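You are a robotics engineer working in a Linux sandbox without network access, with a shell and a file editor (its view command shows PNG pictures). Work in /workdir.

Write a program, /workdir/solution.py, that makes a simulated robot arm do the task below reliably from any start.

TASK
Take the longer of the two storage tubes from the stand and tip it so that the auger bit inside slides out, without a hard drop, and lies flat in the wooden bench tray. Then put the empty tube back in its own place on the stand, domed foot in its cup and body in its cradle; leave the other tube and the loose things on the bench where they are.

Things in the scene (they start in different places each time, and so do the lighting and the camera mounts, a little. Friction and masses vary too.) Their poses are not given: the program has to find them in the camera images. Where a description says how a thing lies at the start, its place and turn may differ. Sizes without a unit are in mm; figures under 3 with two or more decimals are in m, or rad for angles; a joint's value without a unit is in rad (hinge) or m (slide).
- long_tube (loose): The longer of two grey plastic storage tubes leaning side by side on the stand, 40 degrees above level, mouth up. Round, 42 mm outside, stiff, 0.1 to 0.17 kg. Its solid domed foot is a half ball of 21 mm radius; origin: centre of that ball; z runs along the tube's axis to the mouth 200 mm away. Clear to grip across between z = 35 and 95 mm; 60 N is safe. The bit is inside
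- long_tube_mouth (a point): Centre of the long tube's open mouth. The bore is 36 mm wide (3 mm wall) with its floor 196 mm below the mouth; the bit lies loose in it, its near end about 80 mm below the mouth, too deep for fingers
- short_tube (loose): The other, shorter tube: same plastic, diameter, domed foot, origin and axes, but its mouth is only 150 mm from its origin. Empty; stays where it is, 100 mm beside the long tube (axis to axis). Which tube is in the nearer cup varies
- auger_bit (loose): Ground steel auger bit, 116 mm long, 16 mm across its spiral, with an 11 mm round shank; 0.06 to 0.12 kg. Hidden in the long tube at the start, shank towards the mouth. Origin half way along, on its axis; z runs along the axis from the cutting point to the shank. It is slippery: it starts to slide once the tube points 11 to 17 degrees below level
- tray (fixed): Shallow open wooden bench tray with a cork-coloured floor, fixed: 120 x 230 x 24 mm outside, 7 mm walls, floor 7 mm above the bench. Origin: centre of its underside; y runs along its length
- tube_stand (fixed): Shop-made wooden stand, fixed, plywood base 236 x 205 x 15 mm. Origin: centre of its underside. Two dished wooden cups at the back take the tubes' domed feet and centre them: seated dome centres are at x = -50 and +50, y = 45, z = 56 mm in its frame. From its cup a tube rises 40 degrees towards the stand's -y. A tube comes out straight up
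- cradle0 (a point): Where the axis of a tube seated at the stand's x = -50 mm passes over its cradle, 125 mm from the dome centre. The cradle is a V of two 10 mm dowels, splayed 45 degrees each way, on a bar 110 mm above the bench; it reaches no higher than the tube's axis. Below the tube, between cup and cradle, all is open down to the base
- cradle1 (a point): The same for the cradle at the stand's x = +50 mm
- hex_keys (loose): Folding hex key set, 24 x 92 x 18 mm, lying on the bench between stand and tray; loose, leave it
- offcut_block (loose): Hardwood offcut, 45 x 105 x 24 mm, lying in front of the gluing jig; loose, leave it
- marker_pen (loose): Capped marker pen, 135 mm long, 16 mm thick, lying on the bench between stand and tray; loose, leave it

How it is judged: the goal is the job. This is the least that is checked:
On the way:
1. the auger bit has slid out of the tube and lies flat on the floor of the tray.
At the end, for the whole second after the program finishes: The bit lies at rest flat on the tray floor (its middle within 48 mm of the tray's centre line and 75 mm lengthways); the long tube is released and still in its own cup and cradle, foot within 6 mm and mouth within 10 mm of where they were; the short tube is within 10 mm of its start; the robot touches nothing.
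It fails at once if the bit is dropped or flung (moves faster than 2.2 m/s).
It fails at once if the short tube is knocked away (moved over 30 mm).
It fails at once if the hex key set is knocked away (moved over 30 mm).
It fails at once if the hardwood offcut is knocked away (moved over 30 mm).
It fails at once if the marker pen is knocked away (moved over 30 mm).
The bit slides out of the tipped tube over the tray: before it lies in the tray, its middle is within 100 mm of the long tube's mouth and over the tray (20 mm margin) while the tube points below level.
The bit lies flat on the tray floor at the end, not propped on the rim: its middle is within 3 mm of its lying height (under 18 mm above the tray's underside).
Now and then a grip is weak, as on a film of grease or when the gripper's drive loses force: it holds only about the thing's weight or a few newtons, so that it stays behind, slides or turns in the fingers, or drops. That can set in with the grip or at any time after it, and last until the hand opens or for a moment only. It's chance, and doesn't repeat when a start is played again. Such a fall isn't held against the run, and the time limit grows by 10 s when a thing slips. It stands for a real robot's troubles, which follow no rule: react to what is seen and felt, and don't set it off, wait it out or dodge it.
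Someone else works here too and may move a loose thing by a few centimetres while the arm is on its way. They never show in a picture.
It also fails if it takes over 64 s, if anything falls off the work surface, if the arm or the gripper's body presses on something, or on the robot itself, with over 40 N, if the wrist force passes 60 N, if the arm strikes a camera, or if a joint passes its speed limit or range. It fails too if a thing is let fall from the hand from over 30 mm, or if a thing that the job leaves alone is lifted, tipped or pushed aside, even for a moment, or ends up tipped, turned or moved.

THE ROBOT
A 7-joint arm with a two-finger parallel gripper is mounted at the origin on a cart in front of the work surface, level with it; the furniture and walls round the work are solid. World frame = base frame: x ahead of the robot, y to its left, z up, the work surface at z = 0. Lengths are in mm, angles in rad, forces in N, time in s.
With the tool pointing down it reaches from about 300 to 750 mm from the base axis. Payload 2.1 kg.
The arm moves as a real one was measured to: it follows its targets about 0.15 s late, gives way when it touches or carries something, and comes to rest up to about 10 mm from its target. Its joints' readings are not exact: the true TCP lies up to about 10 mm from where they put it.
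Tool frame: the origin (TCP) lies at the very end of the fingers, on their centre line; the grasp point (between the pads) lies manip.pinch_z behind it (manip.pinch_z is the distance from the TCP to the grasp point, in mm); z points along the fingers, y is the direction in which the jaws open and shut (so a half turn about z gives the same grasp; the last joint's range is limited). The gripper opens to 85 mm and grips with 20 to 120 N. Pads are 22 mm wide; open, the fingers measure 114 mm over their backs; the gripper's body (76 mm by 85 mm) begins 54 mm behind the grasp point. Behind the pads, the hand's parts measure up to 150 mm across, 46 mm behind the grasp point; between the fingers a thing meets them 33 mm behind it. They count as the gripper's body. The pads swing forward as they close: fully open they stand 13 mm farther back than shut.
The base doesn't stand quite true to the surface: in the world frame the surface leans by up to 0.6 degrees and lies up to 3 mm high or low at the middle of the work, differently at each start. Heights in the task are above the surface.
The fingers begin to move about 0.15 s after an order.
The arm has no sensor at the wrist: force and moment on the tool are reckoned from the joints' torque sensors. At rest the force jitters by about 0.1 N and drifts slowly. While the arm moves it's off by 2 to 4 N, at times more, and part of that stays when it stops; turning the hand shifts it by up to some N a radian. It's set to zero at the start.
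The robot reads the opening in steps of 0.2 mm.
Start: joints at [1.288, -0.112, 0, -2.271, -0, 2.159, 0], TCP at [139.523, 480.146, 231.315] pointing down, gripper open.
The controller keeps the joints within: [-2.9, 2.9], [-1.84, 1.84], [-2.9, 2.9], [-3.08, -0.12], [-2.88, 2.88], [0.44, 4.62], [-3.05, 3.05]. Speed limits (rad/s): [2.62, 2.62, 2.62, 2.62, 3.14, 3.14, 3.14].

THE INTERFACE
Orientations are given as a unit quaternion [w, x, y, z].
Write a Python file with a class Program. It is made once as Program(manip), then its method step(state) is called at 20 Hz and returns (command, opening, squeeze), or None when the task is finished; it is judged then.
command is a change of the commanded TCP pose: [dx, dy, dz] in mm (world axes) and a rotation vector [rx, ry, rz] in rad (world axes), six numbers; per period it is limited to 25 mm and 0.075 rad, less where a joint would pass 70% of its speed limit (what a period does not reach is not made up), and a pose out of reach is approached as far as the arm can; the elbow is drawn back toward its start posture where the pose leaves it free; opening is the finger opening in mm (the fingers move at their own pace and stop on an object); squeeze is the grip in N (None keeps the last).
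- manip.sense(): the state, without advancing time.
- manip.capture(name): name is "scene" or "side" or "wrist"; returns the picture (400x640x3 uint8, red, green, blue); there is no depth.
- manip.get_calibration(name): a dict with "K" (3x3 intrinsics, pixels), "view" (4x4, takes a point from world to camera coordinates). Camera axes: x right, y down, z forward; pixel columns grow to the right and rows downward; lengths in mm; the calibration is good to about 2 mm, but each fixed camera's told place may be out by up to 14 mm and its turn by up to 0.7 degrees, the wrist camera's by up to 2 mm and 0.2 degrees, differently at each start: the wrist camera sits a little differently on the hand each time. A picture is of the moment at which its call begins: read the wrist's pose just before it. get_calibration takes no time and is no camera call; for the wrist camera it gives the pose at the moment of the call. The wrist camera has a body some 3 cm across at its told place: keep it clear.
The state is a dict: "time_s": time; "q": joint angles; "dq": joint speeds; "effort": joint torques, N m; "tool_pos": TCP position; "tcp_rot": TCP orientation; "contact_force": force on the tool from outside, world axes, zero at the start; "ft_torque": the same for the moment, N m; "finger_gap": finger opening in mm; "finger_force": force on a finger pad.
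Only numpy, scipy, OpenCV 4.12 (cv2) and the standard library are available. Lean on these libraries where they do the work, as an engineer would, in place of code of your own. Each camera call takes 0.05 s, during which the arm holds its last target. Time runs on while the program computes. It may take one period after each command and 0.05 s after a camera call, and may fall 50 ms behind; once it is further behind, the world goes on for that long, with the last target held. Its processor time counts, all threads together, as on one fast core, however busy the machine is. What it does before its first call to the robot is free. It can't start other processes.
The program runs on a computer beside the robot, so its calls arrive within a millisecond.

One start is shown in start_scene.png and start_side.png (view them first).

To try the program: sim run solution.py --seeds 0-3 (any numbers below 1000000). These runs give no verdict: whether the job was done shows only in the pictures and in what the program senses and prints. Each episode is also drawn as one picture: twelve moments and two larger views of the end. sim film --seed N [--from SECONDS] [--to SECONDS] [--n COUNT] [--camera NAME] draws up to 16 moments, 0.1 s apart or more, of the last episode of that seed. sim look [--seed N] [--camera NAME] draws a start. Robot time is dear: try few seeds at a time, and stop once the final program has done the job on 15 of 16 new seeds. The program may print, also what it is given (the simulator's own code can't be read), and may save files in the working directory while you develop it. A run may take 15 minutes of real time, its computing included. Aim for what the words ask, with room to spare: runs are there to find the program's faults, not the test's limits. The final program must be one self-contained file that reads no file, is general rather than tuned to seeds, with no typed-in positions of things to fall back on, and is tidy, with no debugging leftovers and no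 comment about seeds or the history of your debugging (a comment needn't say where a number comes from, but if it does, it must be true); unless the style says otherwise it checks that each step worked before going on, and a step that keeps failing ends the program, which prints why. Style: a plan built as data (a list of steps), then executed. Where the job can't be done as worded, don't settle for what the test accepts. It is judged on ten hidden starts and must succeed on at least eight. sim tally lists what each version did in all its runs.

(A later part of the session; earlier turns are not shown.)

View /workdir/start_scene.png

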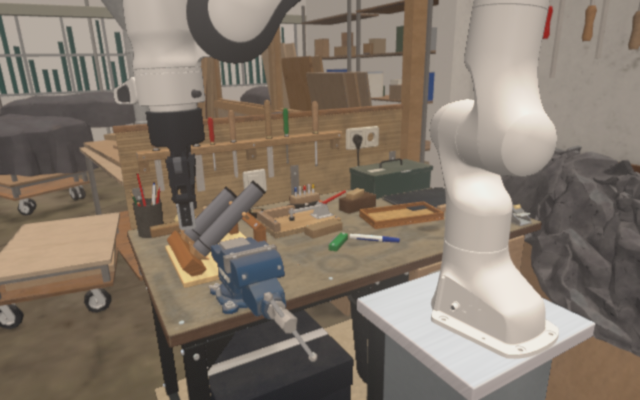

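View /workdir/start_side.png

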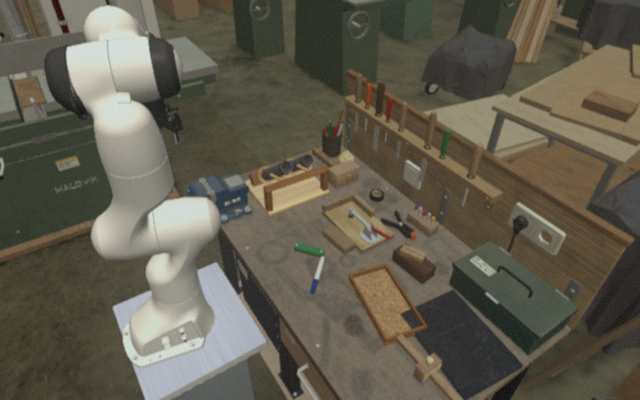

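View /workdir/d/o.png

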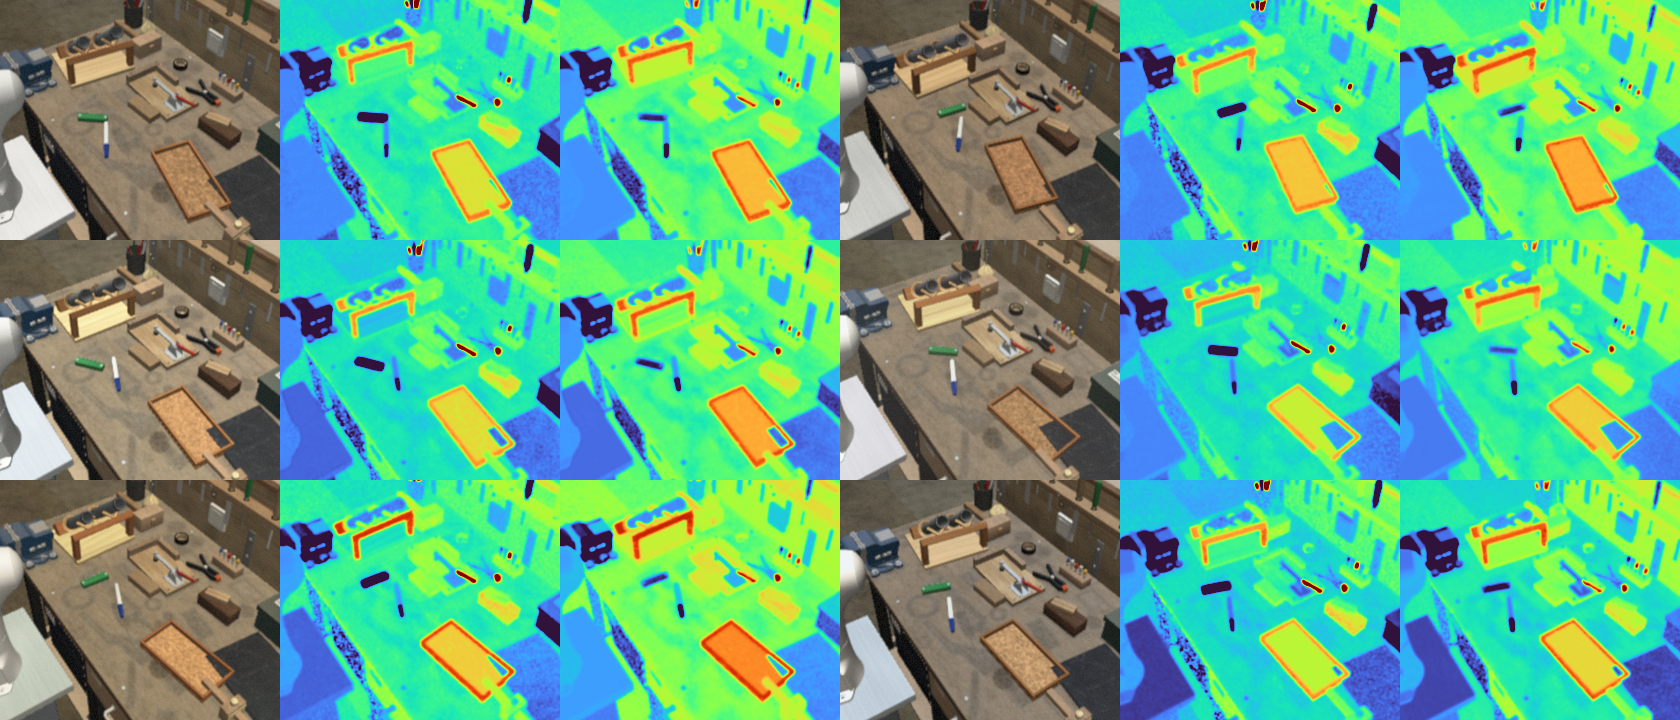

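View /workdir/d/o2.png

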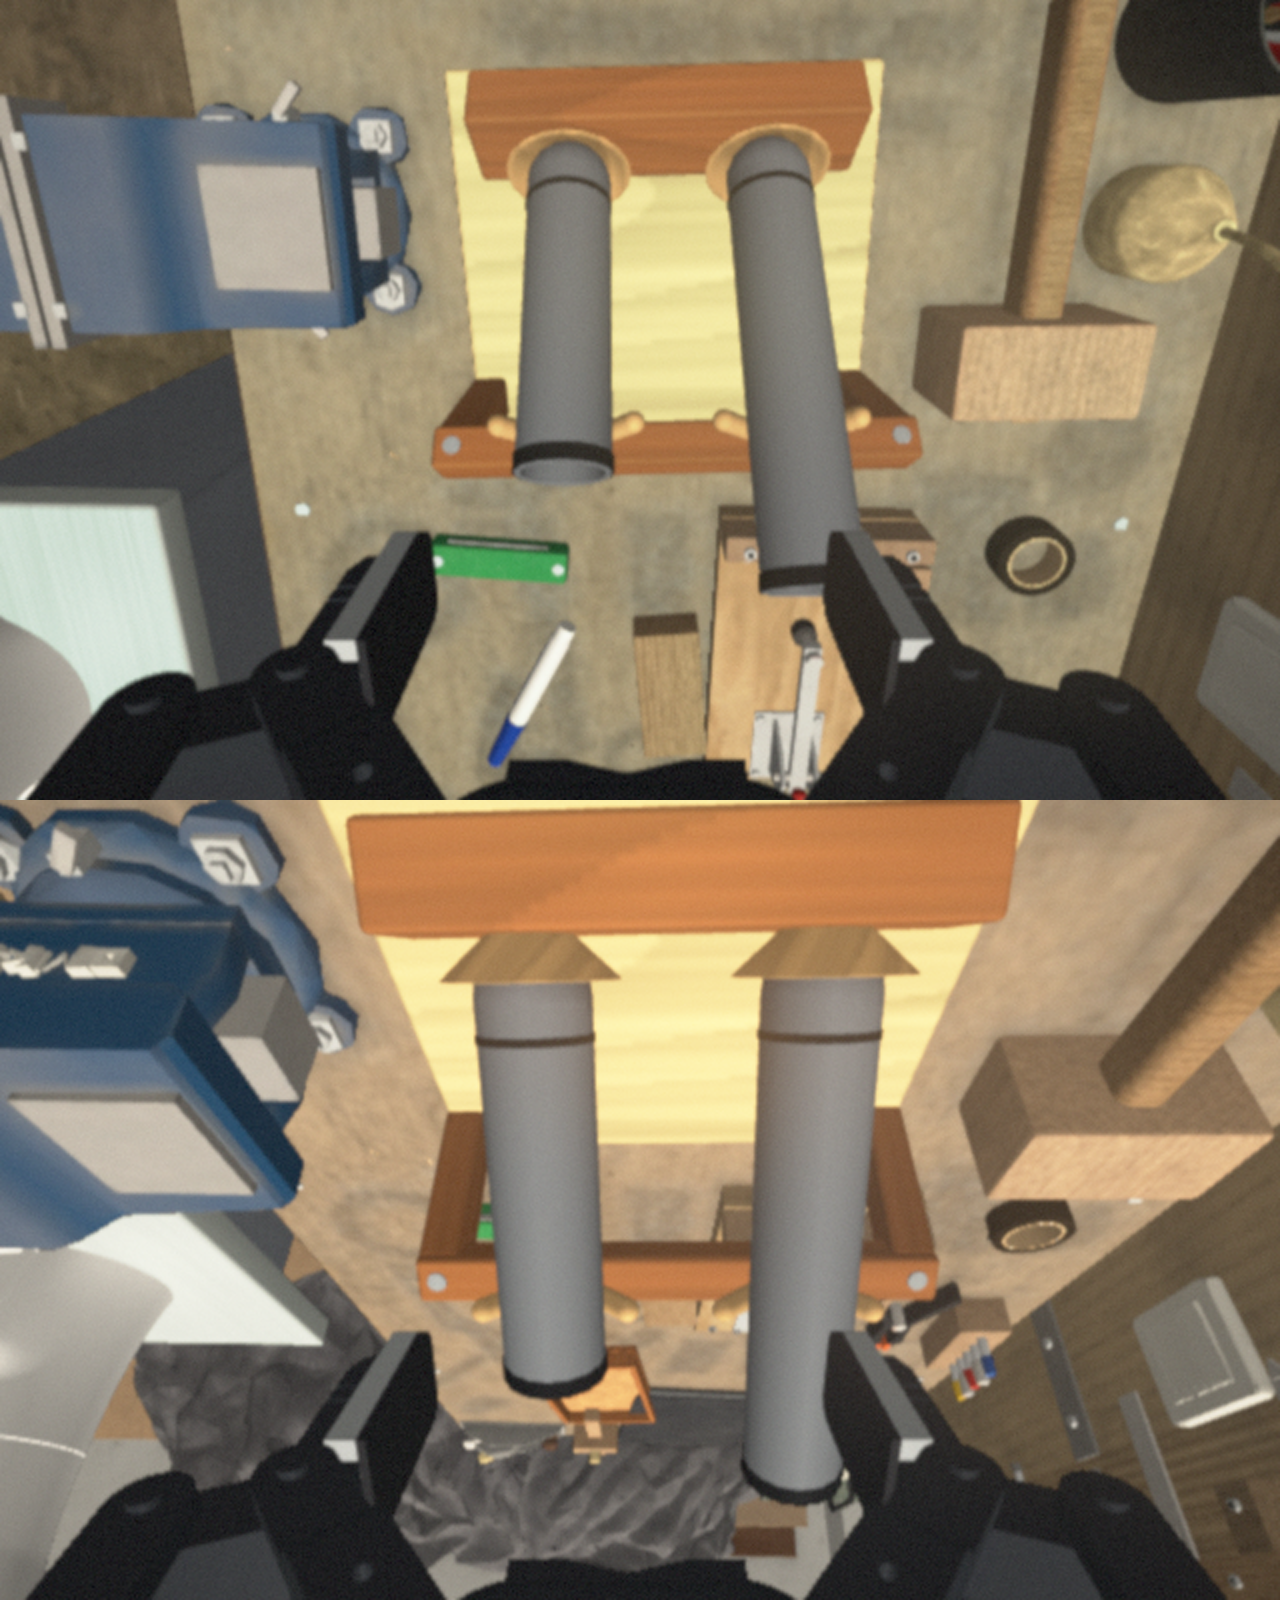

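```bash
cd /workdir; cat > vis.py <<'E'
import cv2
import numpy as np
from scipy.ndimage import map_coordinates
from scipy.optimize import least_squares
from scipy.spatial.transform import Rotation

cv2.setNumThreads(1)
UP = np.array([0.0, 0.0, 1.0])
RADIUS, LONG, SHORT = 21.0, 200.0, 150.0
RING_Z, BAND = 22.0, 8.0
SEAT_PITCH = np.radians(40)

def unit(v):
    return v / np.linalg.norm(v, axis=-1, keepdims=True)

def direction(heading, pitch):
    return np.array([np.cos(heading) * np.cos(pitch), np.sin(heading) * np.cos(pitch), np.sin(pitch)])

class View:
    def __init__(self, image, calibration):
        self.K = np.asarray(calibration["K"], float)
        view = np.asarray(calibration["view"], float)
        self.rot, self.shift = view[:3, :3], view[:3, 3]
        self.eye = -self.rot.T @ self.shift
        self.rgb = cv2.GaussianBlur(image.astype(np.float32), (0, 0), 0.8)
        self.warmth = np.log((self.rgb[..., 0] + 8) / (self.rgb[..., 2] + 8))
    def project(self, points):
        p = (points @ self.rot.T + self.shift) @ self.K.T
        return p[..., :2] / np.maximum(p[..., 2:], 1.0)
    def ray(self, pixel):
        return unit(self.rot.T @ np.linalg.solve(self.K, [pixel[0], pixel[1], 1.0]))

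def sample(image, pixels, outside=np.nan):
    return cv2.remap(image, pixels.astype(np.float32), None, cv2.INTER_LINEAR, borderValue=(outside,) * 4)

def tube_outline(eye, foot, axis, length, ring=RING_Z, band=BAND):
    to_eye = eye - foot
    to_eye = to_eye - axis * (to_eye @ axis)
    dist = np.linalg.norm(to_eye); front = to_eye / dist
    side = np.cross(axis, front)
    c = min(RADIUS / dist, .99); s = np.sqrt(1 - c * c)
    z = np.linspace(4, length - 14, 24)[:, None]
    pts = [foot + z * axis + RADIUS * (c * front + k * s * side) for k in (-1, 1)]
    tan = [np.tile(axis, (48, 1))]
    a = np.linspace(-.8, .8, 9)[:, None]
    for zz in (length - band, ring):
        pts.append(foot + zz * axis + (RADIUS+.3) * (np.cos(a) * front + np.sin(a) * side))
        tan.append(np.cos(a) * side - np.sin(a) * front)
    return np.vstack(pts), np.vstack(tan), np.arange(66) >= 57

def find_edges(view, points, tangents, is_line, reach):
    px = view.project(points)
    t = unit(view.project(points + tangents) - px)
    n = np.c_[-t[:, 1], t[:, 0]]
    off = np.arange(-reach - 3, reach + 3.1, 0.5)
    prof = sum(sample(view.rgb, (px + k * t)[:, None] + off[:, None] * n[:, None]) for k in (-1.5, 0, 1.5)) / 3
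    step = np.linalg.norm(prof[:, 8:-4] - prof[:, 4:-8], axis=2)
    g = prof.sum(2) / 1.7
    line = (g[:, :-12] + g[:, 12:]) / 2 - g[:, 6:-6] - np.abs(g[:, :-12] - g[:, 12:]) / 2
    resp = np.nan_to_num(np.where(is_line[:, None], line, step))
    off = off[6:-6]
    i = np.clip(np.argmax(resp * np.exp(-.5 * (off / reach) ** 2), axis=1), 1, len(off) - 2)
    r = np.arange(len(i))
    a, b, c = resp[r, i - 1], resp[r, i], resp[r, i + 1]
    d = off[i] + .5 * np.clip(.5 * (c - a) / np.maximum(2 * b - a - c, 1e-3), -1, 1)
    return px + d[:, None] * n, n, b > 8

def fit(views, model, guess, spread, reaches=(8, 4, 2.5)):
    p = np.array(guess, float)
    for reach in reaches:
        found = [find_edges(v, *model(v.eye, p), reach) for v in views]
        def miss(q):
            return np.concatenate([((v.project(model(v.eye, q)[0]) - e) * n).sum(1) * ok for v, (e, n, ok) in zip(views, found)])
        p = least_squares(lambda q: np.r_[miss(q), (q - guess) / spread], p, loss="cauchy", f_scale=reach / 5, x_scale=spread, max_nfev=12).x
    ok = np.concatenate([f[2] for f in found])
    return p, ok & (np.abs(miss(p)) < 1), miss(p)
E
cat > t1.py <<'E'
from vis import *
import pickle
np.set_printoptions(precision=2,suppress=True,linewidth=150)
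def pair(eye,p):
    Rm=Rotation.from_euler('zxy',[0,p[4],p[5]]).as_matrix()@Rotation.from_euler('z',p[3]).as_matrix()
    ax=Rm@direction(-np.pi/2,SEAT_PITCH)
    o=[tube_outline(eye,p[:3]+Rm@[x,45,56],ax,L,p[6],p[7]) for x,L in((50,LONG),(-50,SHORT))]
    return [np.concatenate(k) for k in zip(*o)]
def tri(vs,px):
    A=0;b=0
    for v,u in zip(vs,px):
        d=v.ray(u);M=np.eye(3)-np.outer(d,d);A=A+M;b=b+M@v.eye
    return np.linalg.solve(A,b)
S,L=pickle.load(open('d/q1.pkl','rb'))
vs=[View(s[1],s[2]) for s in S]
a=tri([vs[4],vs[6]],[(285,88),(267,121)]);b=tri([vs[4],vs[6]],[(385,86),(410,118)])
print(a,b)
for nm,px in dict(scrL=[(225.5,222),(218,241)],scrR=[(451,217),(459,240)],anvil=[(165,144),(128,198)],viseend=[(180,160),(150,192)],backL=[(233,50),(180,66)],backR=[(435,52),(502,58)],baseFL=[(253,210),(300,171)]).items(): print(nm,tri([vs[4],vs[6]],px))
yaw=np.arctan2(*(b-a)[1::-1]);c=(a+b)/2
g=np.array([c[0],c[1]-45+30,c[2]-56-30,yaw,0,0,22,8])
p,ok,m=fit(vs[4:7],pair,g,np.array([30,30,30,.2,.02,.02,10,10]),(14,10,6,4,2.5,2.5));print(p,np.degrees(p[3:6]),ok.mean(),m[ok].std())
out=[]
for i in (4,5,6):
    q,ok,m=fit([vs[i]],pair,p,np.array([30,30,30,.2,.01,.01,.01,.01]));print(q,np.degrees(q[3:6]),ok.mean(),m[ok].std())
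    im=cv2.resize(S[i][1][:,:,::-1],None,fx=2,fy=2)
    for u,o in zip(vs[i].project(pair(vs[i].eye,q)[0]),ok): cv2.circle(im,tuple((u*2+.5).round().astype(int)),2,(0,255,0) if o else (0,0,255),-1)
    out.append(im[:,340:940])
cv2.imwrite('d/o.png',np.hstack(out))
t=np.array([l[0]['time_s'] for l in L]);P=np.array([l[0]['tool_pos'] for l in L]);C=np.array([l[1] for l in L])
for i in list(range(30,56,2))+list(range(90,116,2)):print(t[i],C[i],P[i]-C[i],P[i]-C[i-3],P[i]-C[i-2])
E
python3 t1.py
```

View /workdir/d/o.png

```text
[448.32 377.46  84.75] [542.23 379.7   84.1 ]
scrL [390.92 254.31 114.81]
scrR [608.   261.25 117.22]
anvil [342.99 329.35 114.72]
viseend [347.71 311.24  97.95]
backL [399.62 411.05  72.92]
backR [592.89 411.3   65.14]
baseFL [433.95 242.6   36.11]
[497.43 351.41 -13.35   0.03  -0.    -0.01  21.2  -20.07] [ 1.99 -0.   -0.65] 0.6237373737373737 0.48411519895447075
[498.07 350.78 -13.84   0.03  -0.    -0.01  21.2  -20.07] [ 1.88 -0.07 -0.53] 0.8333333333333334 0.35976200459071167
[497.52 351.91 -13.36   0.04   0.    -0.01  21.2  -20.07] [ 2.03  0.13 -0.7 ] 0.8712121212121212 0.3921924054163724
[496.51 353.31 -12.63   0.04  -0.    -0.01  21.2  -20.07] [ 2.03 -0.03 -0.71] 0.7121212121212122 0.3551924932025042
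1.6 [366.34 279.59 317.18] [-26.8   29.76 -14.74] [-4.14  9.84 -6.11] [-12.15  16.88  -9.16]
1.7 [378.84 268.6  321.94] [-23.72  26.05 -12.77] [-4.14  8.84 -5.32] [-11.22  15.06  -8.01]
1.8 [388.8  259.85 325.73] [-20.4   21.43 -10.11] [-4.49  7.44 -4.05] [-10.44  12.67  -6.32]
1.9 [395.82 253.68 328.41] [-16.55  16.19  -6.95] [-4.89  5.94 -2.51] [-9.53 10.01 -4.28]
2.0 [399.52 250.42 329.82] [-11.47  10.55  -3.99] [-4.65  4.55 -1.39] [-7.77  7.3  -2.58]
2.1 [400. 250. 330.] [-5.32  5.05 -1.74] [-3.43  3.39 -1.02] [-4.84  4.63 -1.55]
2.2 [400. 250. 330.] [-1.3   2.04 -1.1 ] [-1.3   2.04 -1.1 ] [-1.3   2.04 -1.1 ]
2.3 [400. 250. 330.] [-0.03  1.59 -1.59] [-0.03  1.59 -1.59] [-0.03  1.59 -1.59]
2.4 [400. 250. 330.] [-0.16  2.16 -2.05] [-0.16  2.16 -2.05] [-0.16  2.16 -2.05]
2.5 [400. 250. 330.] [-0.42  2.45 -2.05] [-0.42  2.45 -2.05] [-0.42  2.45 -2.05]
2.6 [400. 250. 330.] [-0.28  2.11 -1.82] [-0.28  2.11 -1.82] [-0.28  2.11 -1.82]
2.7 [400.05 249.43 329.81] [-0.04  2.15 -1.52] [ 0.    1.58 -1.71] [ 0.    1.58 -1.71]
2.8 [400.41 245.02 328.34] [-0.22  6.16  0.09] [ 0.19  1.19 -1.57] [ 0.14  1.76 -1.38]
4.6 [ 435.04 -170.53  189.82] [-13.64  45.32  15.75] [-10.94  12.97   4.97] [-11.89  24.32   8.75]
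4.7 [ 436.58 -188.94  183.69] [-13.69  39.8   14.49] [-11.31  11.18   4.95] [-12.16  21.38   8.35]
4.8 [ 437.87 -204.41  178.53] [-13.24  34.35  13.25] [-11.21  10.02   5.14] [-11.95  18.88   8.09]
4.9 [ 438.88 -216.56  174.48] [-12.47  28.73  11.36] [-10.84   9.24   4.87] [-11.45  16.58   7.31]
5.0 [ 439.59 -225.02  171.66] [-11.49  22.37   8.8 ] [-10.31   8.27   4.1 ] [-10.78  13.9    5.98]
5.1 [ 439.95 -229.43  170.19] [-10.4   14.88   5.77] [-9.72  6.73  3.05] [-10.03  10.47   4.3 ]
5.2 [ 440. -230.  170.] [-9.37  6.71  2.63] [-9.19  4.47  1.88] [-9.33  6.15  2.44]
5.3 [ 440. -230.  170.] [-8.54  2.01  0.73] [-8.54  2.01  0.73] [-8.54  2.01  0.73]
5.4 [ 440. -230.  170.] [-7.44  1.44  0.26] [-7.44  1.44  0.26] [-7.44  1.44  0.26]
5.5 [ 440. -230.  170.] [-6.5   2.53  0.54] [-6.5   2.53  0.54] [-6.5   2.53  0.54]
5.6 [ 440. -230.  170.] [-6.22  2.97  0.67] [-6.22  2.97  0.67] [-6.22  2.97  0.67]
5.7 [ 440. -230.  170.] [-6.33  2.69  0.78] [-6.33  2.69  0.78] [-6.33  2.69  0.78]
5.8 [ 440.   -229.85  169.49] [-6.48  2.21  1.37] [-6.48  2.35  0.86] [-6.48  2.35  0.86]
```

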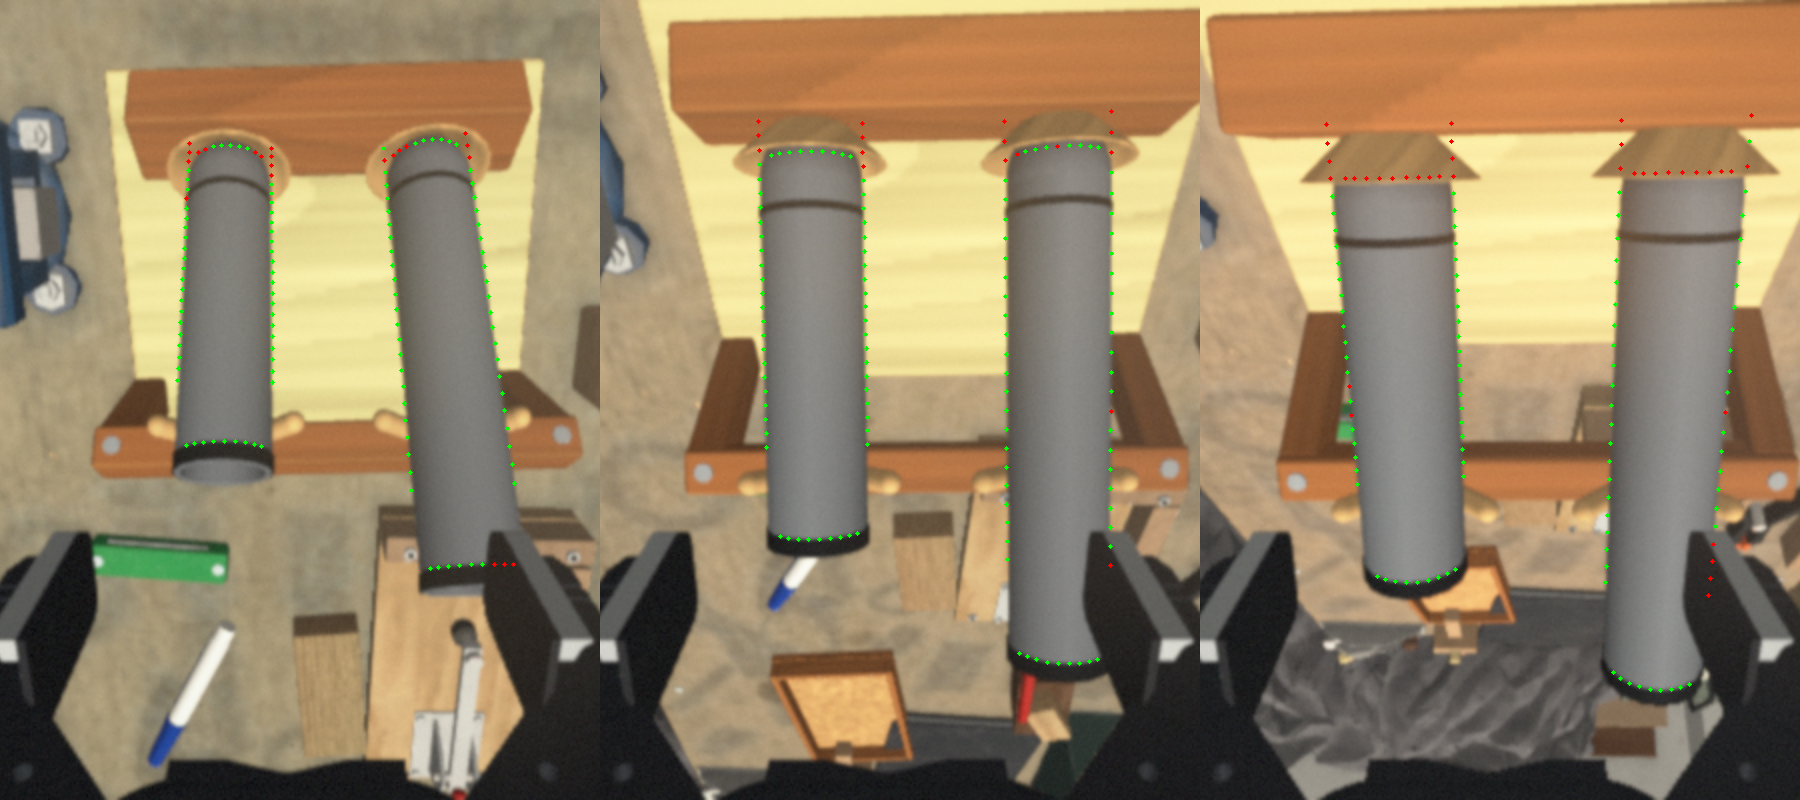

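```bash
cd /workdir; cat > t2.py <<'E'
from vis import *
import pickle
np.set_printoptions(precision=2,suppress=True,linewidth=150)
def pair(eye,p):
    Rm=Rotation.from_euler('zxy',[p[3],p[4],p[5]]).as_matrix()
    ax=Rm@direction(-np.pi/2,SEAT_PITCH)
    o=[]
    for x,L in((50,LONG),(-50,SHORT)):
        f=p[:3]+Rm@[x,45,56]
        o.append(tube_outline(eye,f,ax,L,p[6],p[7]))
        if dome and eye[1]<420:
            e=unit(eye-f);s=unit(np.cross(e,ax));b=np.cross(e,s)
            a=np.linspace(-.7,.7,9)[:,None];c=21/np.linalg.norm(eye-f)
            o.append((f+21*(c*e+np.sqrt(1-c*c)*(np.cos(a)*b+np.sin(a)*s)),np.cos(a)*s-np.sin(a)*b,np.zeros(9,bool)))
    return [np.concatenate(k) for k in zip(*o)]
dome=True
S,L=pickle.load(open('d/q1.pkl','rb'))
vs=[View(s[1],s[2]) for s in S]
g=np.array([498.1,351.4-21.5,-13.35+18,.033,0,0,16,8])
p,ok,m=fit(vs[4:7],pair,g,np.array([30,30,30,.2,.02,.02,10,10]),(6,6,4,2.5,2.5));print(p,np.degrees(p[3:6]),ok.mean(),m[ok].std())
out=[]
for i in (4,5,6):
    q,ok,m=fit([vs[i]],pair,p,np.array([30,30,30,.2,.01,.01,3,3]));print(q,np.degrees(q[3:6]),ok.mean(),m[ok].std())
    im=cv2.resize(S[i][1][:,:,::-1],None,fx=2,fy=2)
    for u,o in zip(vs[i].project(pair(vs[i].eye,q)[0]),ok): cv2.circle(im,tuple((u*2+.5).round().astype(int)),2,(0,255,0) if o else (0,0,255),-1)
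    Rm=Rotation.from_euler('zxy',q[3:6]).as_matrix()
    a=np.linspace(0,6.3,30)[:,None];ax=direction(-np.pi/2,SEAT_PITCH)
    P=[np.array([-50,45,56])+150*ax+21*(np.cos(a)*[1,0,0]+np.sin(a)*np.cross(ax,[1,0,0])),[[x,y,15] for x in(-118,118) for y in(-102.5,102.5)],[[x,-72,110] for x in range(-110,111,20)]]
    for u in vs[i].project(np.vstack(P)@Rm.T+q[:3]): cv2.circle(im,tuple((u*2+.5).round().astype(int)),2,(255,0,0),-1)
    out.append(im[:,340:940])
cv2.imwrite('d/o.png',np.hstack(out))
E
python3 t2.py
```

View /workdir/d/o.png

```text
[497.89 332.24   2.44   0.03  -0.    -0.01  16.22   4.56] [ 1.96 -0.15 -0.62] 0.7198067632850241 0.5011202123793486
[498.33 332.27   1.9    0.03  -0.    -0.01  16.79   4.21] [ 1.82 -0.06 -0.39] 0.9133333333333333 0.30193834884032084
[497.76 333.02   2.78   0.03  -0.    -0.01  16.46   4.8 ] [ 1.97 -0.15 -0.59] 0.9621212121212122 0.32197453921172003
[496.9  334.09   3.53   0.04  -0.    -0.01  16.72   5.07] [ 2.01 -0.08 -0.67] 0.9090909090909091 0.30522996467942415
```

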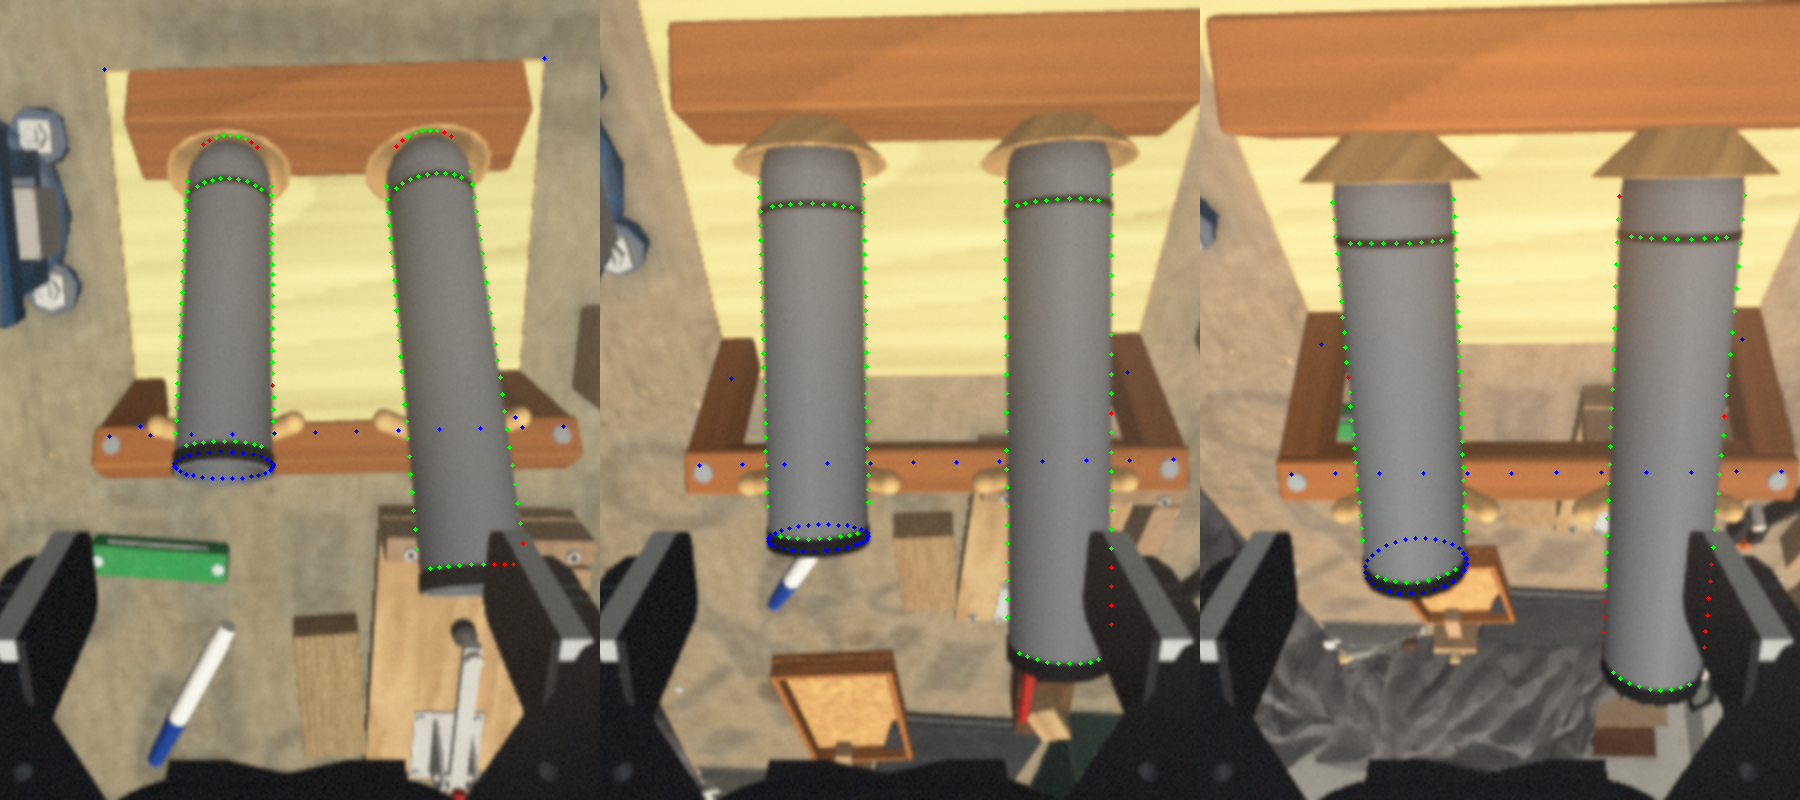

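```bash
cd /workdir; cat > a_vision.py <<'E'
"""Tip the auger bit out of the long tube into the tray, then put the tube back on its stand.

The side camera finds stand and tray roughly, the wrist camera measures them and keeps watch on
the tube in the fingers. PLAN, near the end of the file, lists the steps; Program executes it.
Lengths are in mm and angles in rad.
"""
from collections import Counter, deque, namedtuple

import cv2
import numpy as np
from scipy.ndimage import uniform_filter1d
from scipy.optimize import least_squares
from scipy.spatial.transform import Rotation

cv2.setNumThreads(1)
deg = np.radians
UP = np.array([0.0, 0.0, 1.0])

# The things
RADIUS, LONG, SHORT = 21.0, 200.0, 150.0
RING_Z, BAND = 14.5, 7.0            # a tube's thin dark ring, and the width of the band at its mouth
CUP_X, CUP_Y, CUP_Z, SEAT_PITCH = 50.0, 45.0, 56.0, deg(40)
BAR_X, BAR_Y, BAR_Z = 108.0, -86.0, 102.0       # front face of the cradle bar and its posts
TRAY_HALF_X, TRAY_HALF_Y, TRAY_RIM, TRAY_FLOOR, TRAY_WALL = 60.0, 115.0, 24.0, 7.0, 7.0
BIT_LENGTH, BIT_RADIUS = 116.0, 8.0

# The robot
PERIOD, LAG_PERIODS = 0.05, 4
REACH_X, REACH_Y = (250.0, 750.0), (-600.0, 600.0)
YAW_RANGE = 2.95                    # of the hand about the arm's own heading
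OPENING, SQUEEZE = 70.0, 60.0
GRIP_Z = 72.0                       # near the tube's centre of mass
FAST, BRISK, SLOW = 380.0, 160.0, 55.0
TURN_RATE, TIP_RATE = 1.15, deg(7)
BUMP_FORCE = 18.0


class StepFailed(Exception):
    """A step's check did not pass."""


class Slipped(Exception):
    """The tube has moved in the fingers, or left them."""


# ---------------------------------------------------------------- geometry

def unit(v):
    return v / np.linalg.norm(v, axis=-1, keepdims=True)


def wrap(angle):
    return (angle + np.pi) % (2 * np.pi) - np.pi


def direction(heading, pitch=0.0):
    return np.array([np.cos(heading) * np.cos(pitch), np.sin(heading) * np.cos(pitch), np.sin(pitch)])


def hand_rotation(heading, pitch):
    """Jaws level, tool x along direction(heading, pitch), fingers down when pitch is 0."""
    return Rotation.from_euler("xyz", [np.pi, -pitch, heading])


def fixture_rotation(pose):
    """A fixture's pose is [x, y, z, yaw, tilt about x, tilt about y]."""
    return Rotation.from_euler("zxy", pose[3:6]).as_matrix()


def on_fixture(pose, points):
    return np.asarray(points, float) @ fixture_rotation(pose).T + pose[:3]


def tube_axis(tube):
    """A tube's pose is [x, y, z of the dome's centre, heading, pitch]."""
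    return direction(tube[3], tube[4])


def on_tube(tube, z):
    return tube[:3] + z * tube_axis(tube)


def tube_through(point, z, heading, pitch):
    """The tube pose that has its axis point z at the given point."""
    return np.r_[point - z * direction(heading, pitch), heading, pitch]


def tube_from(foot, axis):
    return np.r_[foot, np.arctan2(axis[1], axis[0]), np.arcsin(np.clip(axis[2], -1, 1))]


def seated_tube(stand, cup_x):
    return tube_from(on_fixture(stand, [cup_x, CUP_Y, CUP_Z]),
                     fixture_rotation(stand) @ direction(-np.pi / 2, SEAT_PITCH))


def tube_offset(a, b):
    """The larger of the distances between two tube poses' feet and mouths."""
    return max(np.linalg.norm(on_tube(a, z) - on_tube(b, z)) for z in (0.0, LONG))


# ---------------------------------------------------------------- vision

class View:
    """A picture with its calibration. Warmth, log(red / blue), tells wood from plastic and steel."""

    def __init__(self, image, K, to_camera):
        self.K, self.rot, self.shift = K, to_camera[:3, :3], to_camera[:3, 3]
        self.eye = -self.rot.T @ self.shift
        self.rgb = cv2.GaussianBlur(image.astype(np.float32), (0, 0), 0.8)
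        self.warmth = np.log((self.rgb[..., 0] + 8) / (self.rgb[..., 2] + 8))

    def project(self, points):
        p = (points @ self.rot.T + self.shift) @ self.K.T
        return p[..., :2] / np.maximum(p[..., 2:], 1.0)

    def rays(self, pixels):
        pixels = np.asarray(pixels, float)
        return unit(np.c_[pixels, np.ones(len(pixels))] @ np.linalg.inv(self.K).T @ self.rot)


def sample(image, pixels, outside=np.nan):
    return cv2.remap(image, pixels.astype(np.float32), None, cv2.INTER_LINEAR, borderValue=(outside,) * 4)


def search_bench(view, warm, plain, yaws, cell=5.0, margin=32):
    """The fixture pose on the bench at which its warm points stand out most from its plain ones."""
    xs, ys = (np.arange(lo - margin * cell, hi + margin * cell, cell) for lo, hi in (REACH_X, REACH_Y))
    x, y = np.meshgrid(xs, ys, indexing="ij")
    points = np.vstack([warm, plain])
    weights = np.r_[np.full(len(warm), 1 / len(warm)), np.full(len(plain), -1 / len(plain))]
    typical = float(np.median(view.warmth))
    warmth = np.clip(view.warmth, typical - 0.1, typical + 0.7)
    layers = {z: sample(warmth, view.project(np.dstack([x, y, np.full_like(x, z)])), typical)
              for z in set(points[:, 2])}
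    rows, cols = len(xs) - 2 * margin, len(ys) - 2 * margin
    best = (-np.inf, None)
    for yaw in yaws:
        shifts = np.round(Rotation.from_euler("z", yaw).apply(points)[:, :2] / cell).astype(int) + margin
        score = sum(float(w) * layers[z][i:i + rows, j:j + cols]
                    for (i, j), z, w in zip(shifts, points[:, 2], weights))
        i, j = np.unravel_index(np.argmax(score), score.shape)
        if score[i, j] > best[0]:
            best = (score[i, j], np.array([xs[i + margin], ys[j + margin], 0, yaw, 0, 0]))
    return best


def rectangle(half_x, half_y, z, n=(5, 9)):
    """Points on a level rectangle's sides, and the sides' directions there."""
    points, tangents = [], []
    for sign in (-1, 1):
        points += [[u * half_x, sign * half_y, z] for u in np.linspace(-0.85, 0.85, n[0])]
        points += [[sign * half_x, u * half_y, z] for u in np.linspace(-0.9, 0.9, n[1])]
        tangents += [[1, 0, 0]] * n[0] + [[0, 1, 0]] * n[1]
    return np.array(points), np.array(tangents, float)


def search_tray(view):
    rim = rectangle(TRAY_HALF_X - 4, TRAY_HALF_Y - 4, TRAY_RIM - 4)[0]
    floor = rectangle(TRAY_HALF_X / 2, TRAY_HALF_Y * 0.7, TRAY_FLOOR, (2, 4))[0]
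    around = rectangle(TRAY_HALF_X + 16, TRAY_HALF_Y + 16, TRAY_RIM - 4)[0]
    return search_bench(view, np.vstack([rim, floor]), around, deg(np.arange(-90, 90, 4)))


def search_stand(view):
    """Looks for the arch that the cradle bar and its posts make, with the grey tubes above it."""
    bar = [[x, BAR_Y, BAR_Z] for x in np.linspace(-BAR_X, BAR_X, 12)]
    posts = [[x, BAR_Y, z] for x in (-BAR_X, BAR_X) for z in (30, 50, 70, 85)]
    under = [[x, BAR_Y, z] for x in np.linspace(-75, 75, 5) for z in (30, 70)]
    beside = [[x, BAR_Y, z] for x in (-BAR_X - 28, BAR_X + 28) for z in (30, 70)]
    tubes = [on_tube(seated_tube(np.zeros(6), x), z) for x in (-CUP_X, CUP_X) for z in (130, 140, 150)]
    return search_bench(view, np.array(bar + posts), np.array(under + beside + tubes), deg(np.arange(-180, 180, 5)))


# An outline is what a thing should show: points, the edges' directions there, and for each point
# whether it lies on a thin dark line rather than on a step in colour.

def join(outlines):
    return [np.concatenate(part) for part in zip(*outlines)]


def tray_outline(pose):
    points, tangents = rectangle(TRAY_HALF_X, TRAY_HALF_Y, TRAY_RIM, (12, 20))
    return on_fixture(pose, points), tangents @ fixture_rotation(pose).T, np.zeros(len(points), bool)


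FLANK_POINTS, ARC_POINTS = 20, 9
ARC = np.linspace(-0.8, 0.8, ARC_POINTS)[:, None]


def tube_outline(eye, tube, length=None):
    """Two flanks, the far mark and the ring. The far mark is the band at the mouth or, with no
    length given, the dome: the hand hides all but the foot end of a tube that it holds."""
    foot, axis = tube[:3], tube_axis(tube)
    to_eye = eye - foot
    across = to_eye - axis * (to_eye @ axis)
    front = unit(across)
    side = np.cross(axis, front)

    def limb(distance, towards, sideways):
        c = min(RADIUS / distance, 0.99)
        return RADIUS * (c * towards + np.sqrt(1 - c * c) * sideways)

    def hoop(z):
        return (foot + z * axis + RADIUS * (np.cos(ARC) * front + np.sin(ARC) * side),
                np.cos(ARC) * side - np.sin(ARC) * front)

    z = np.linspace(2, length - 14 if length else 56, FLANK_POINTS)[:, None]
    parts = [(foot + z * axis + limb(np.linalg.norm(across), front, sign * side), np.tile(axis, (FLANK_POINTS, 1)))
             for sign in (-1, 1)]
    if length:
        parts.append(hoop(length - BAND))
    else:
        back = np.cross(unit(to_eye), side)
        parts.append((foot + limb(np.linalg.norm(to_eye), unit(to_eye), np.cos(ARC) * back + np.sin(ARC) * side),
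                      np.cos(ARC) * side - np.sin(ARC) * back))
    points, tangents = join(parts + [hoop(RING_Z)])
    return points, tangents, np.arange(len(points)) >= len(points) - ARC_POINTS


def shares(agree):
    """How much of a tube outline's flanks, far mark and ring the picture bears out."""
    flanks, far, ring = np.split(agree, [2 * FLANK_POINTS, 2 * FLANK_POINTS + ARC_POINTS])
    return flanks.mean(), far.mean(), ring.mean()


def find_edges(view, outline, reach):
    """For each outline point the best edge within reach pixels: place, normal, and if it is distinct."""
    points, tangents, is_line = outline
    pixels = view.project(points)
    along = view.project(points + tangents) - pixels
    along /= np.linalg.norm(along, axis=1, keepdims=True) + 1e-9
    normal = np.c_[-along[:, 1], along[:, 0]]
    offsets = np.arange(-reach - 4, reach + 4.1, 0.5)
    profile = sum(sample(view.rgb, (pixels + k * along)[:, None] + offsets[:, None] * normal[:, None])
                  for k in (-1.5, 0, 1.5)) / 3
    step = np.linalg.norm(profile[:, 10:-6] - profile[:, 6:-10], axis=2)
    light = np.linalg.norm(profile, axis=2)
    line = np.minimum(light[:, :-16], light[:, 16:]) - light[:, 8:-8]
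    response = np.nan_to_num(np.where(is_line[:, None], line, step))
    offsets = offsets[8:-8]
    peak = np.clip(np.argmax(response * np.exp(-0.5 * (offsets / reach) ** 2), axis=1), 1, len(offsets) - 2)
    before, top, after = (response[np.arange(len(peak)), peak + k] for k in (-1, 0, 1))
    shift = offsets[peak] + 0.5 * np.clip(0.5 * (after - before) / np.maximum(2 * top - before - after, 1e-3), -1, 1)
    return pixels + shift[:, None] * normal, normal, top > 8


def fit_outline(view, outline_of, guess, spread, reaches=(8, 4, 2.5), tolerance=1.2):
    """The pose near guess whose outline best meets the picture's edges, and which points agree."""
    pose, spread = np.array(guess, float), np.array(spread, float)
    for reach in reaches:
        edges, normals, distinct = find_edges(view, outline_of(pose), reach)

        def miss(p):
            return ((view.project(outline_of(p)[0]) - edges) * normals).sum(axis=1) * distinct

        pose = least_squares(lambda p: np.r_[miss(p), (p - guess) / spread], pose, loss="cauchy",
                             f_scale=reach / 4, x_scale=spread, max_nfev=8, ftol=1e-3).x
    return pose, distinct & (np.abs(miss(pose)) < tolerance)


def fit_tube(view, guess, length, reaches=(8, 4, 2.5)):
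    """Returns the tube's pose and the share of its outline seen, 0 if flanks or ring are missing."""
    tube, agree = fit_outline(view, lambda p: tube_outline(view.eye, p, length), guess,
                              [30, 30, 30, 0.3, 0.3], reaches)
    flanks, far, ring = shares(agree)
    return tube, (flanks + far + ring) / 3 * (flanks > 0.55 and ring > 0.5)


def fit_stand(view, guess, long_x):
    def both_tubes(stand):
        return join([tube_outline(view.eye, seated_tube(stand, x), length)
                     for x, length in ((long_x, LONG), (-long_x, SHORT))])

    stand, agree = fit_outline(view, both_tubes, guess, [20, 20, 20, 0.1, 0.01, 0.01])
    return stand, agree.mean()


def grey_bars(view):
    """The ends, in space, of each long grey blob, its distance judged as if it were tube-thick."""
    red, green, blue = cv2.split(view.rgb + 8)
    cooler = np.median(view.warmth[:260]) - view.warmth
    mask = (cooler > 0.16) & (view.warmth > -0.4) & (np.abs(np.log(green * green / (red * blue))) < 0.25)
    mask = (mask & (green > 52) & (green < 215)).astype(np.uint8)
    for operation, size in ((cv2.MORPH_OPEN, 3), (cv2.MORPH_CLOSE, 5), (cv2.MORPH_OPEN, 17)):
        mask = cv2.morphologyEx(mask, operation, cv2.getStructuringElement(cv2.MORPH_ELLIPSE, (size, size)))
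    count, labels, stats, _ = cv2.connectedComponentsWithStats(mask)
    for label in range(1, count):
        if not 1200 < stats[label, cv2.CC_STAT_AREA] < 25000:
            continue
        pixels = np.argwhere(labels == label)[:, ::-1].astype(float)
        centre = pixels.mean(axis=0)
        along, across = np.linalg.svd(pixels - centre, full_matrices=False)[2]
        s = (pixels - centre) @ along
        areas, bins = np.histogram(s, 10)
        widths = areas / (bins[1] - bins[0])
        if np.ptp(s) < 2.2 * np.median(widths):
            continue
        taper = np.polyfit((bins[1:-2] + bins[2:-1]) / 2, widths[1:-1], 1)
        ends = []
        for end in (s.min(), s.max()):
            half = max(np.polyval(taper, end), 10.0) / 2
            left, right = view.rays(centre + end * along + np.outer([-half, half], across))
            ends.append(view.eye + unit(left + right) * 2 * RADIUS / np.linalg.norm(left - right))
        yield ends


def find_tubes(view):
    """The best sighting of each tube in a wrist picture from above, as {length: pose}."""
    found = {}
    for ends in grey_bars(view):
        span = np.linalg.norm(ends[1] - ends[0])
        if not 110 < span < 300:
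            continue
        for length in (LONG, SHORT):
            if abs(span - length - 14) > 0.3 * length:
                continue
            for tip, mouth in (ends, ends[::-1]):
                scale = (length - BAND + RADIUS) / span
                tip, mouth = (view.eye + (end - view.eye) * (1 + scale) / 2 for end in (tip, mouth))
                axis = unit(mouth - tip)
                tube, seen = fit_tube(view, tube_from(tip + RADIUS * axis, axis), length, (12, 8, 4, 2.5))
                if seen > found.get(length, (0.7,))[0]:
                    found[length] = (seen, tube)
    return {length: tube for length, (_, tube) in found.items()}


def find_bit(before, after, tray):
    """The ends, in the tray's frame, of a steel-coloured bar that has appeared in it, or None."""
    cell = 2.0
    x, y = np.meshgrid(np.arange(-TRAY_HALF_X, TRAY_HALF_X, cell), np.arange(-TRAY_HALF_Y, TRAY_HALF_Y, cell))
    points = np.dstack([x, y, np.full_like(x, TRAY_FLOOR + BIT_RADIUS)])
    pixels = before.project(on_fixture(tray, points))
    cooled = sample(before.warmth - after.warmth, pixels, 0.0)
    mask = cv2.morphologyEx((cooled - np.median(cooled) > 0.2).astype(np.uint8), cv2.MORPH_CLOSE, np.ones((5, 5)))
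    count, labels, stats, _ = cv2.connectedComponentsWithStats(mask)
    if count < 2:
        return None
    blob = points[labels == 1 + np.argmax(stats[1:, cv2.CC_STAT_AREA])][:, :2]
    centre = blob.mean(axis=0)
    along = np.linalg.svd(blob - centre, full_matrices=False)[2][0]
    s = (blob - centre) @ along
    if not 0.55 * BIT_LENGTH < np.ptp(s) < 1.25 * BIT_LENGTH or len(blob) * cell ** 2 > np.ptp(s) * 3.5 * BIT_RADIUS:
        return None
    return centre + np.outer([s.min(), s.max()], along)
E
cat > t3.py <<'E'
from a_vision import *
import pickle,time
np.set_printoptions(precision=3,suppress=True,linewidth=150)
V=lambda im,c:View(im,c['K'],c['view'])
for k in range(6):
    D=pickle.load(open(f'd/p{k}.pkl','rb'));v=V(*D['side']);t=time.time()
    tr=search_tray(v);print(k,tr,search_stand(v),time.time()-t)
    p,a=fit_outline(v,tray_outline,tr[1],[20,20,.01,.1,1e-4,1e-4],(4,2.5));print('   ',p,a.mean())
for k in (0,1):
    S,L=pickle.load(open(f'd/q{k}.pkl','rb'));vs=[V(s[1],s[2]) for s in S]
    g=search_tray(vs[0])[1]
    for v in vs[2:4]:
        p,a=fit_outline(v,tray_outline,g,[30,30,10,.1,.01,.01],(24,12,6,2.5));print(p,a.mean())
    for v in vs[4:7]:
        t=time.time();print(find_tubes(v),time.time()-t)
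E
python3 t3.py
```

```text
0 (np.float32(0.42748496), array([ 430.   , -255.   ,    0.   ,   -0.244,    0.   ,    0.   ])) (np.float32(0.42290634), array([490.   , 335.   ,   0.   ,  -0.175,   0.   ,   0.   ])) 0.06928038597106934
    [ 431.058 -252.969   -0.      -0.241   -0.       0.   ] 0.609375
1 (np.float32(0.4180229), array([ 450.   , -225.   ,    0.   ,   -0.244,    0.   ,    0.   ])) (np.float32(0.39460856), array([465.   , 290.   ,   0.   ,   0.087,   0.   ,   0.   ])) 0.06787919998168945
    [ 449.463 -223.381   -0.      -0.203   -0.       0.   ] 0.640625
2 (np.float32(0.44414026), array([ 465.   , -230.   ,    0.   ,   -0.105,    0.   ,    0.   ])) (np.float32(0.49213707), array([500.   , 335.   ,   0.   ,  -0.087,   0.   ,   0.   ])) 0.06616687774658203
    [ 464.292 -234.457   -0.      -0.048   -0.       0.   ] 0.71875
3 (np.float32(0.37775648), array([ 465.   , -270.   ,    0.   ,    0.105,    0.   ,    0.   ])) (np.float32(0.42250946), array([510.   , 310.   ,   0.   ,  -0.087,   0.   ,   0.   ])) 0.06476783752441406
    [ 467.519 -269.754   -0.       0.1     -0.       0.   ] 0.53125
4 (np.float32(0.45566705), array([ 430.   , -275.   ,    0.   ,    0.105,    0.   ,    0.   ])) (np.float32(0.48779523), array([480.   , 315.   ,   0.   ,   0.087,   0.   ,   0.   ])) 0.06838703155517578
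    [ 432.212 -278.99    -0.       0.123   -0.       0.   ] 0.640625
5 (np.float32(0.49284416), array([ 435.   , -215.   ,    0.   ,    0.035,    0.   ,    0.   ])) (np.float32(0.51129407), array([520.   , 340.   ,   0.   ,  -0.175,   0.   ,   0.   ])) 0.07203984260559082
    [ 435.959 -217.752   -0.       0.028   -0.       0.   ] 0.625
[ 446.463 -269.822  -28.077   -0.251    0.004   -0.002] 0.75
[ 429.444 -266.91    18.747   -0.243   -0.002    0.001] 0.359375
{200.0: array([565.635, 368.615,  65.573,  -1.726,   0.666]), 150.0: array([466.653, 383.88 ,  63.783,  -1.737,   0.677])} 0.14428162574768066
{150.0: array([465.817, 384.232,  64.444,  -1.74 ,   0.707]), 200.0: array([565.52 , 368.412,  65.406,  -1.748,   0.703])} 0.20299363136291504
{200.0: array([442.199, 246.218, 161.021,   1.41 ,  -0.58 ])} 0.20793485641479492
[ 439.437 -282.023  -37.654    0.133   -0.04    -0.184] 0.875
[ 429.817 -279.256  -16.446    0.115   -0.021   -0.   ] 0.65625
{200.0: array([ 253.707,  249.644, -212.851,    1.386,    0.429])} 0.1365971565246582
{200.0: array([546.578, 376.363,  57.833,  -1.554,   0.73 ]), 150.0: array([445.54 , 373.99 ,  58.556,  -1.543,   0.723])} 0.16681456565856934
{200.0: array([444.874, 234.673, 156.537,   1.571,  -0.597]), 150.0: array([443.621, 368.801,  57.047,  -1.513,   0.826])} 0.21392273902893066
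```

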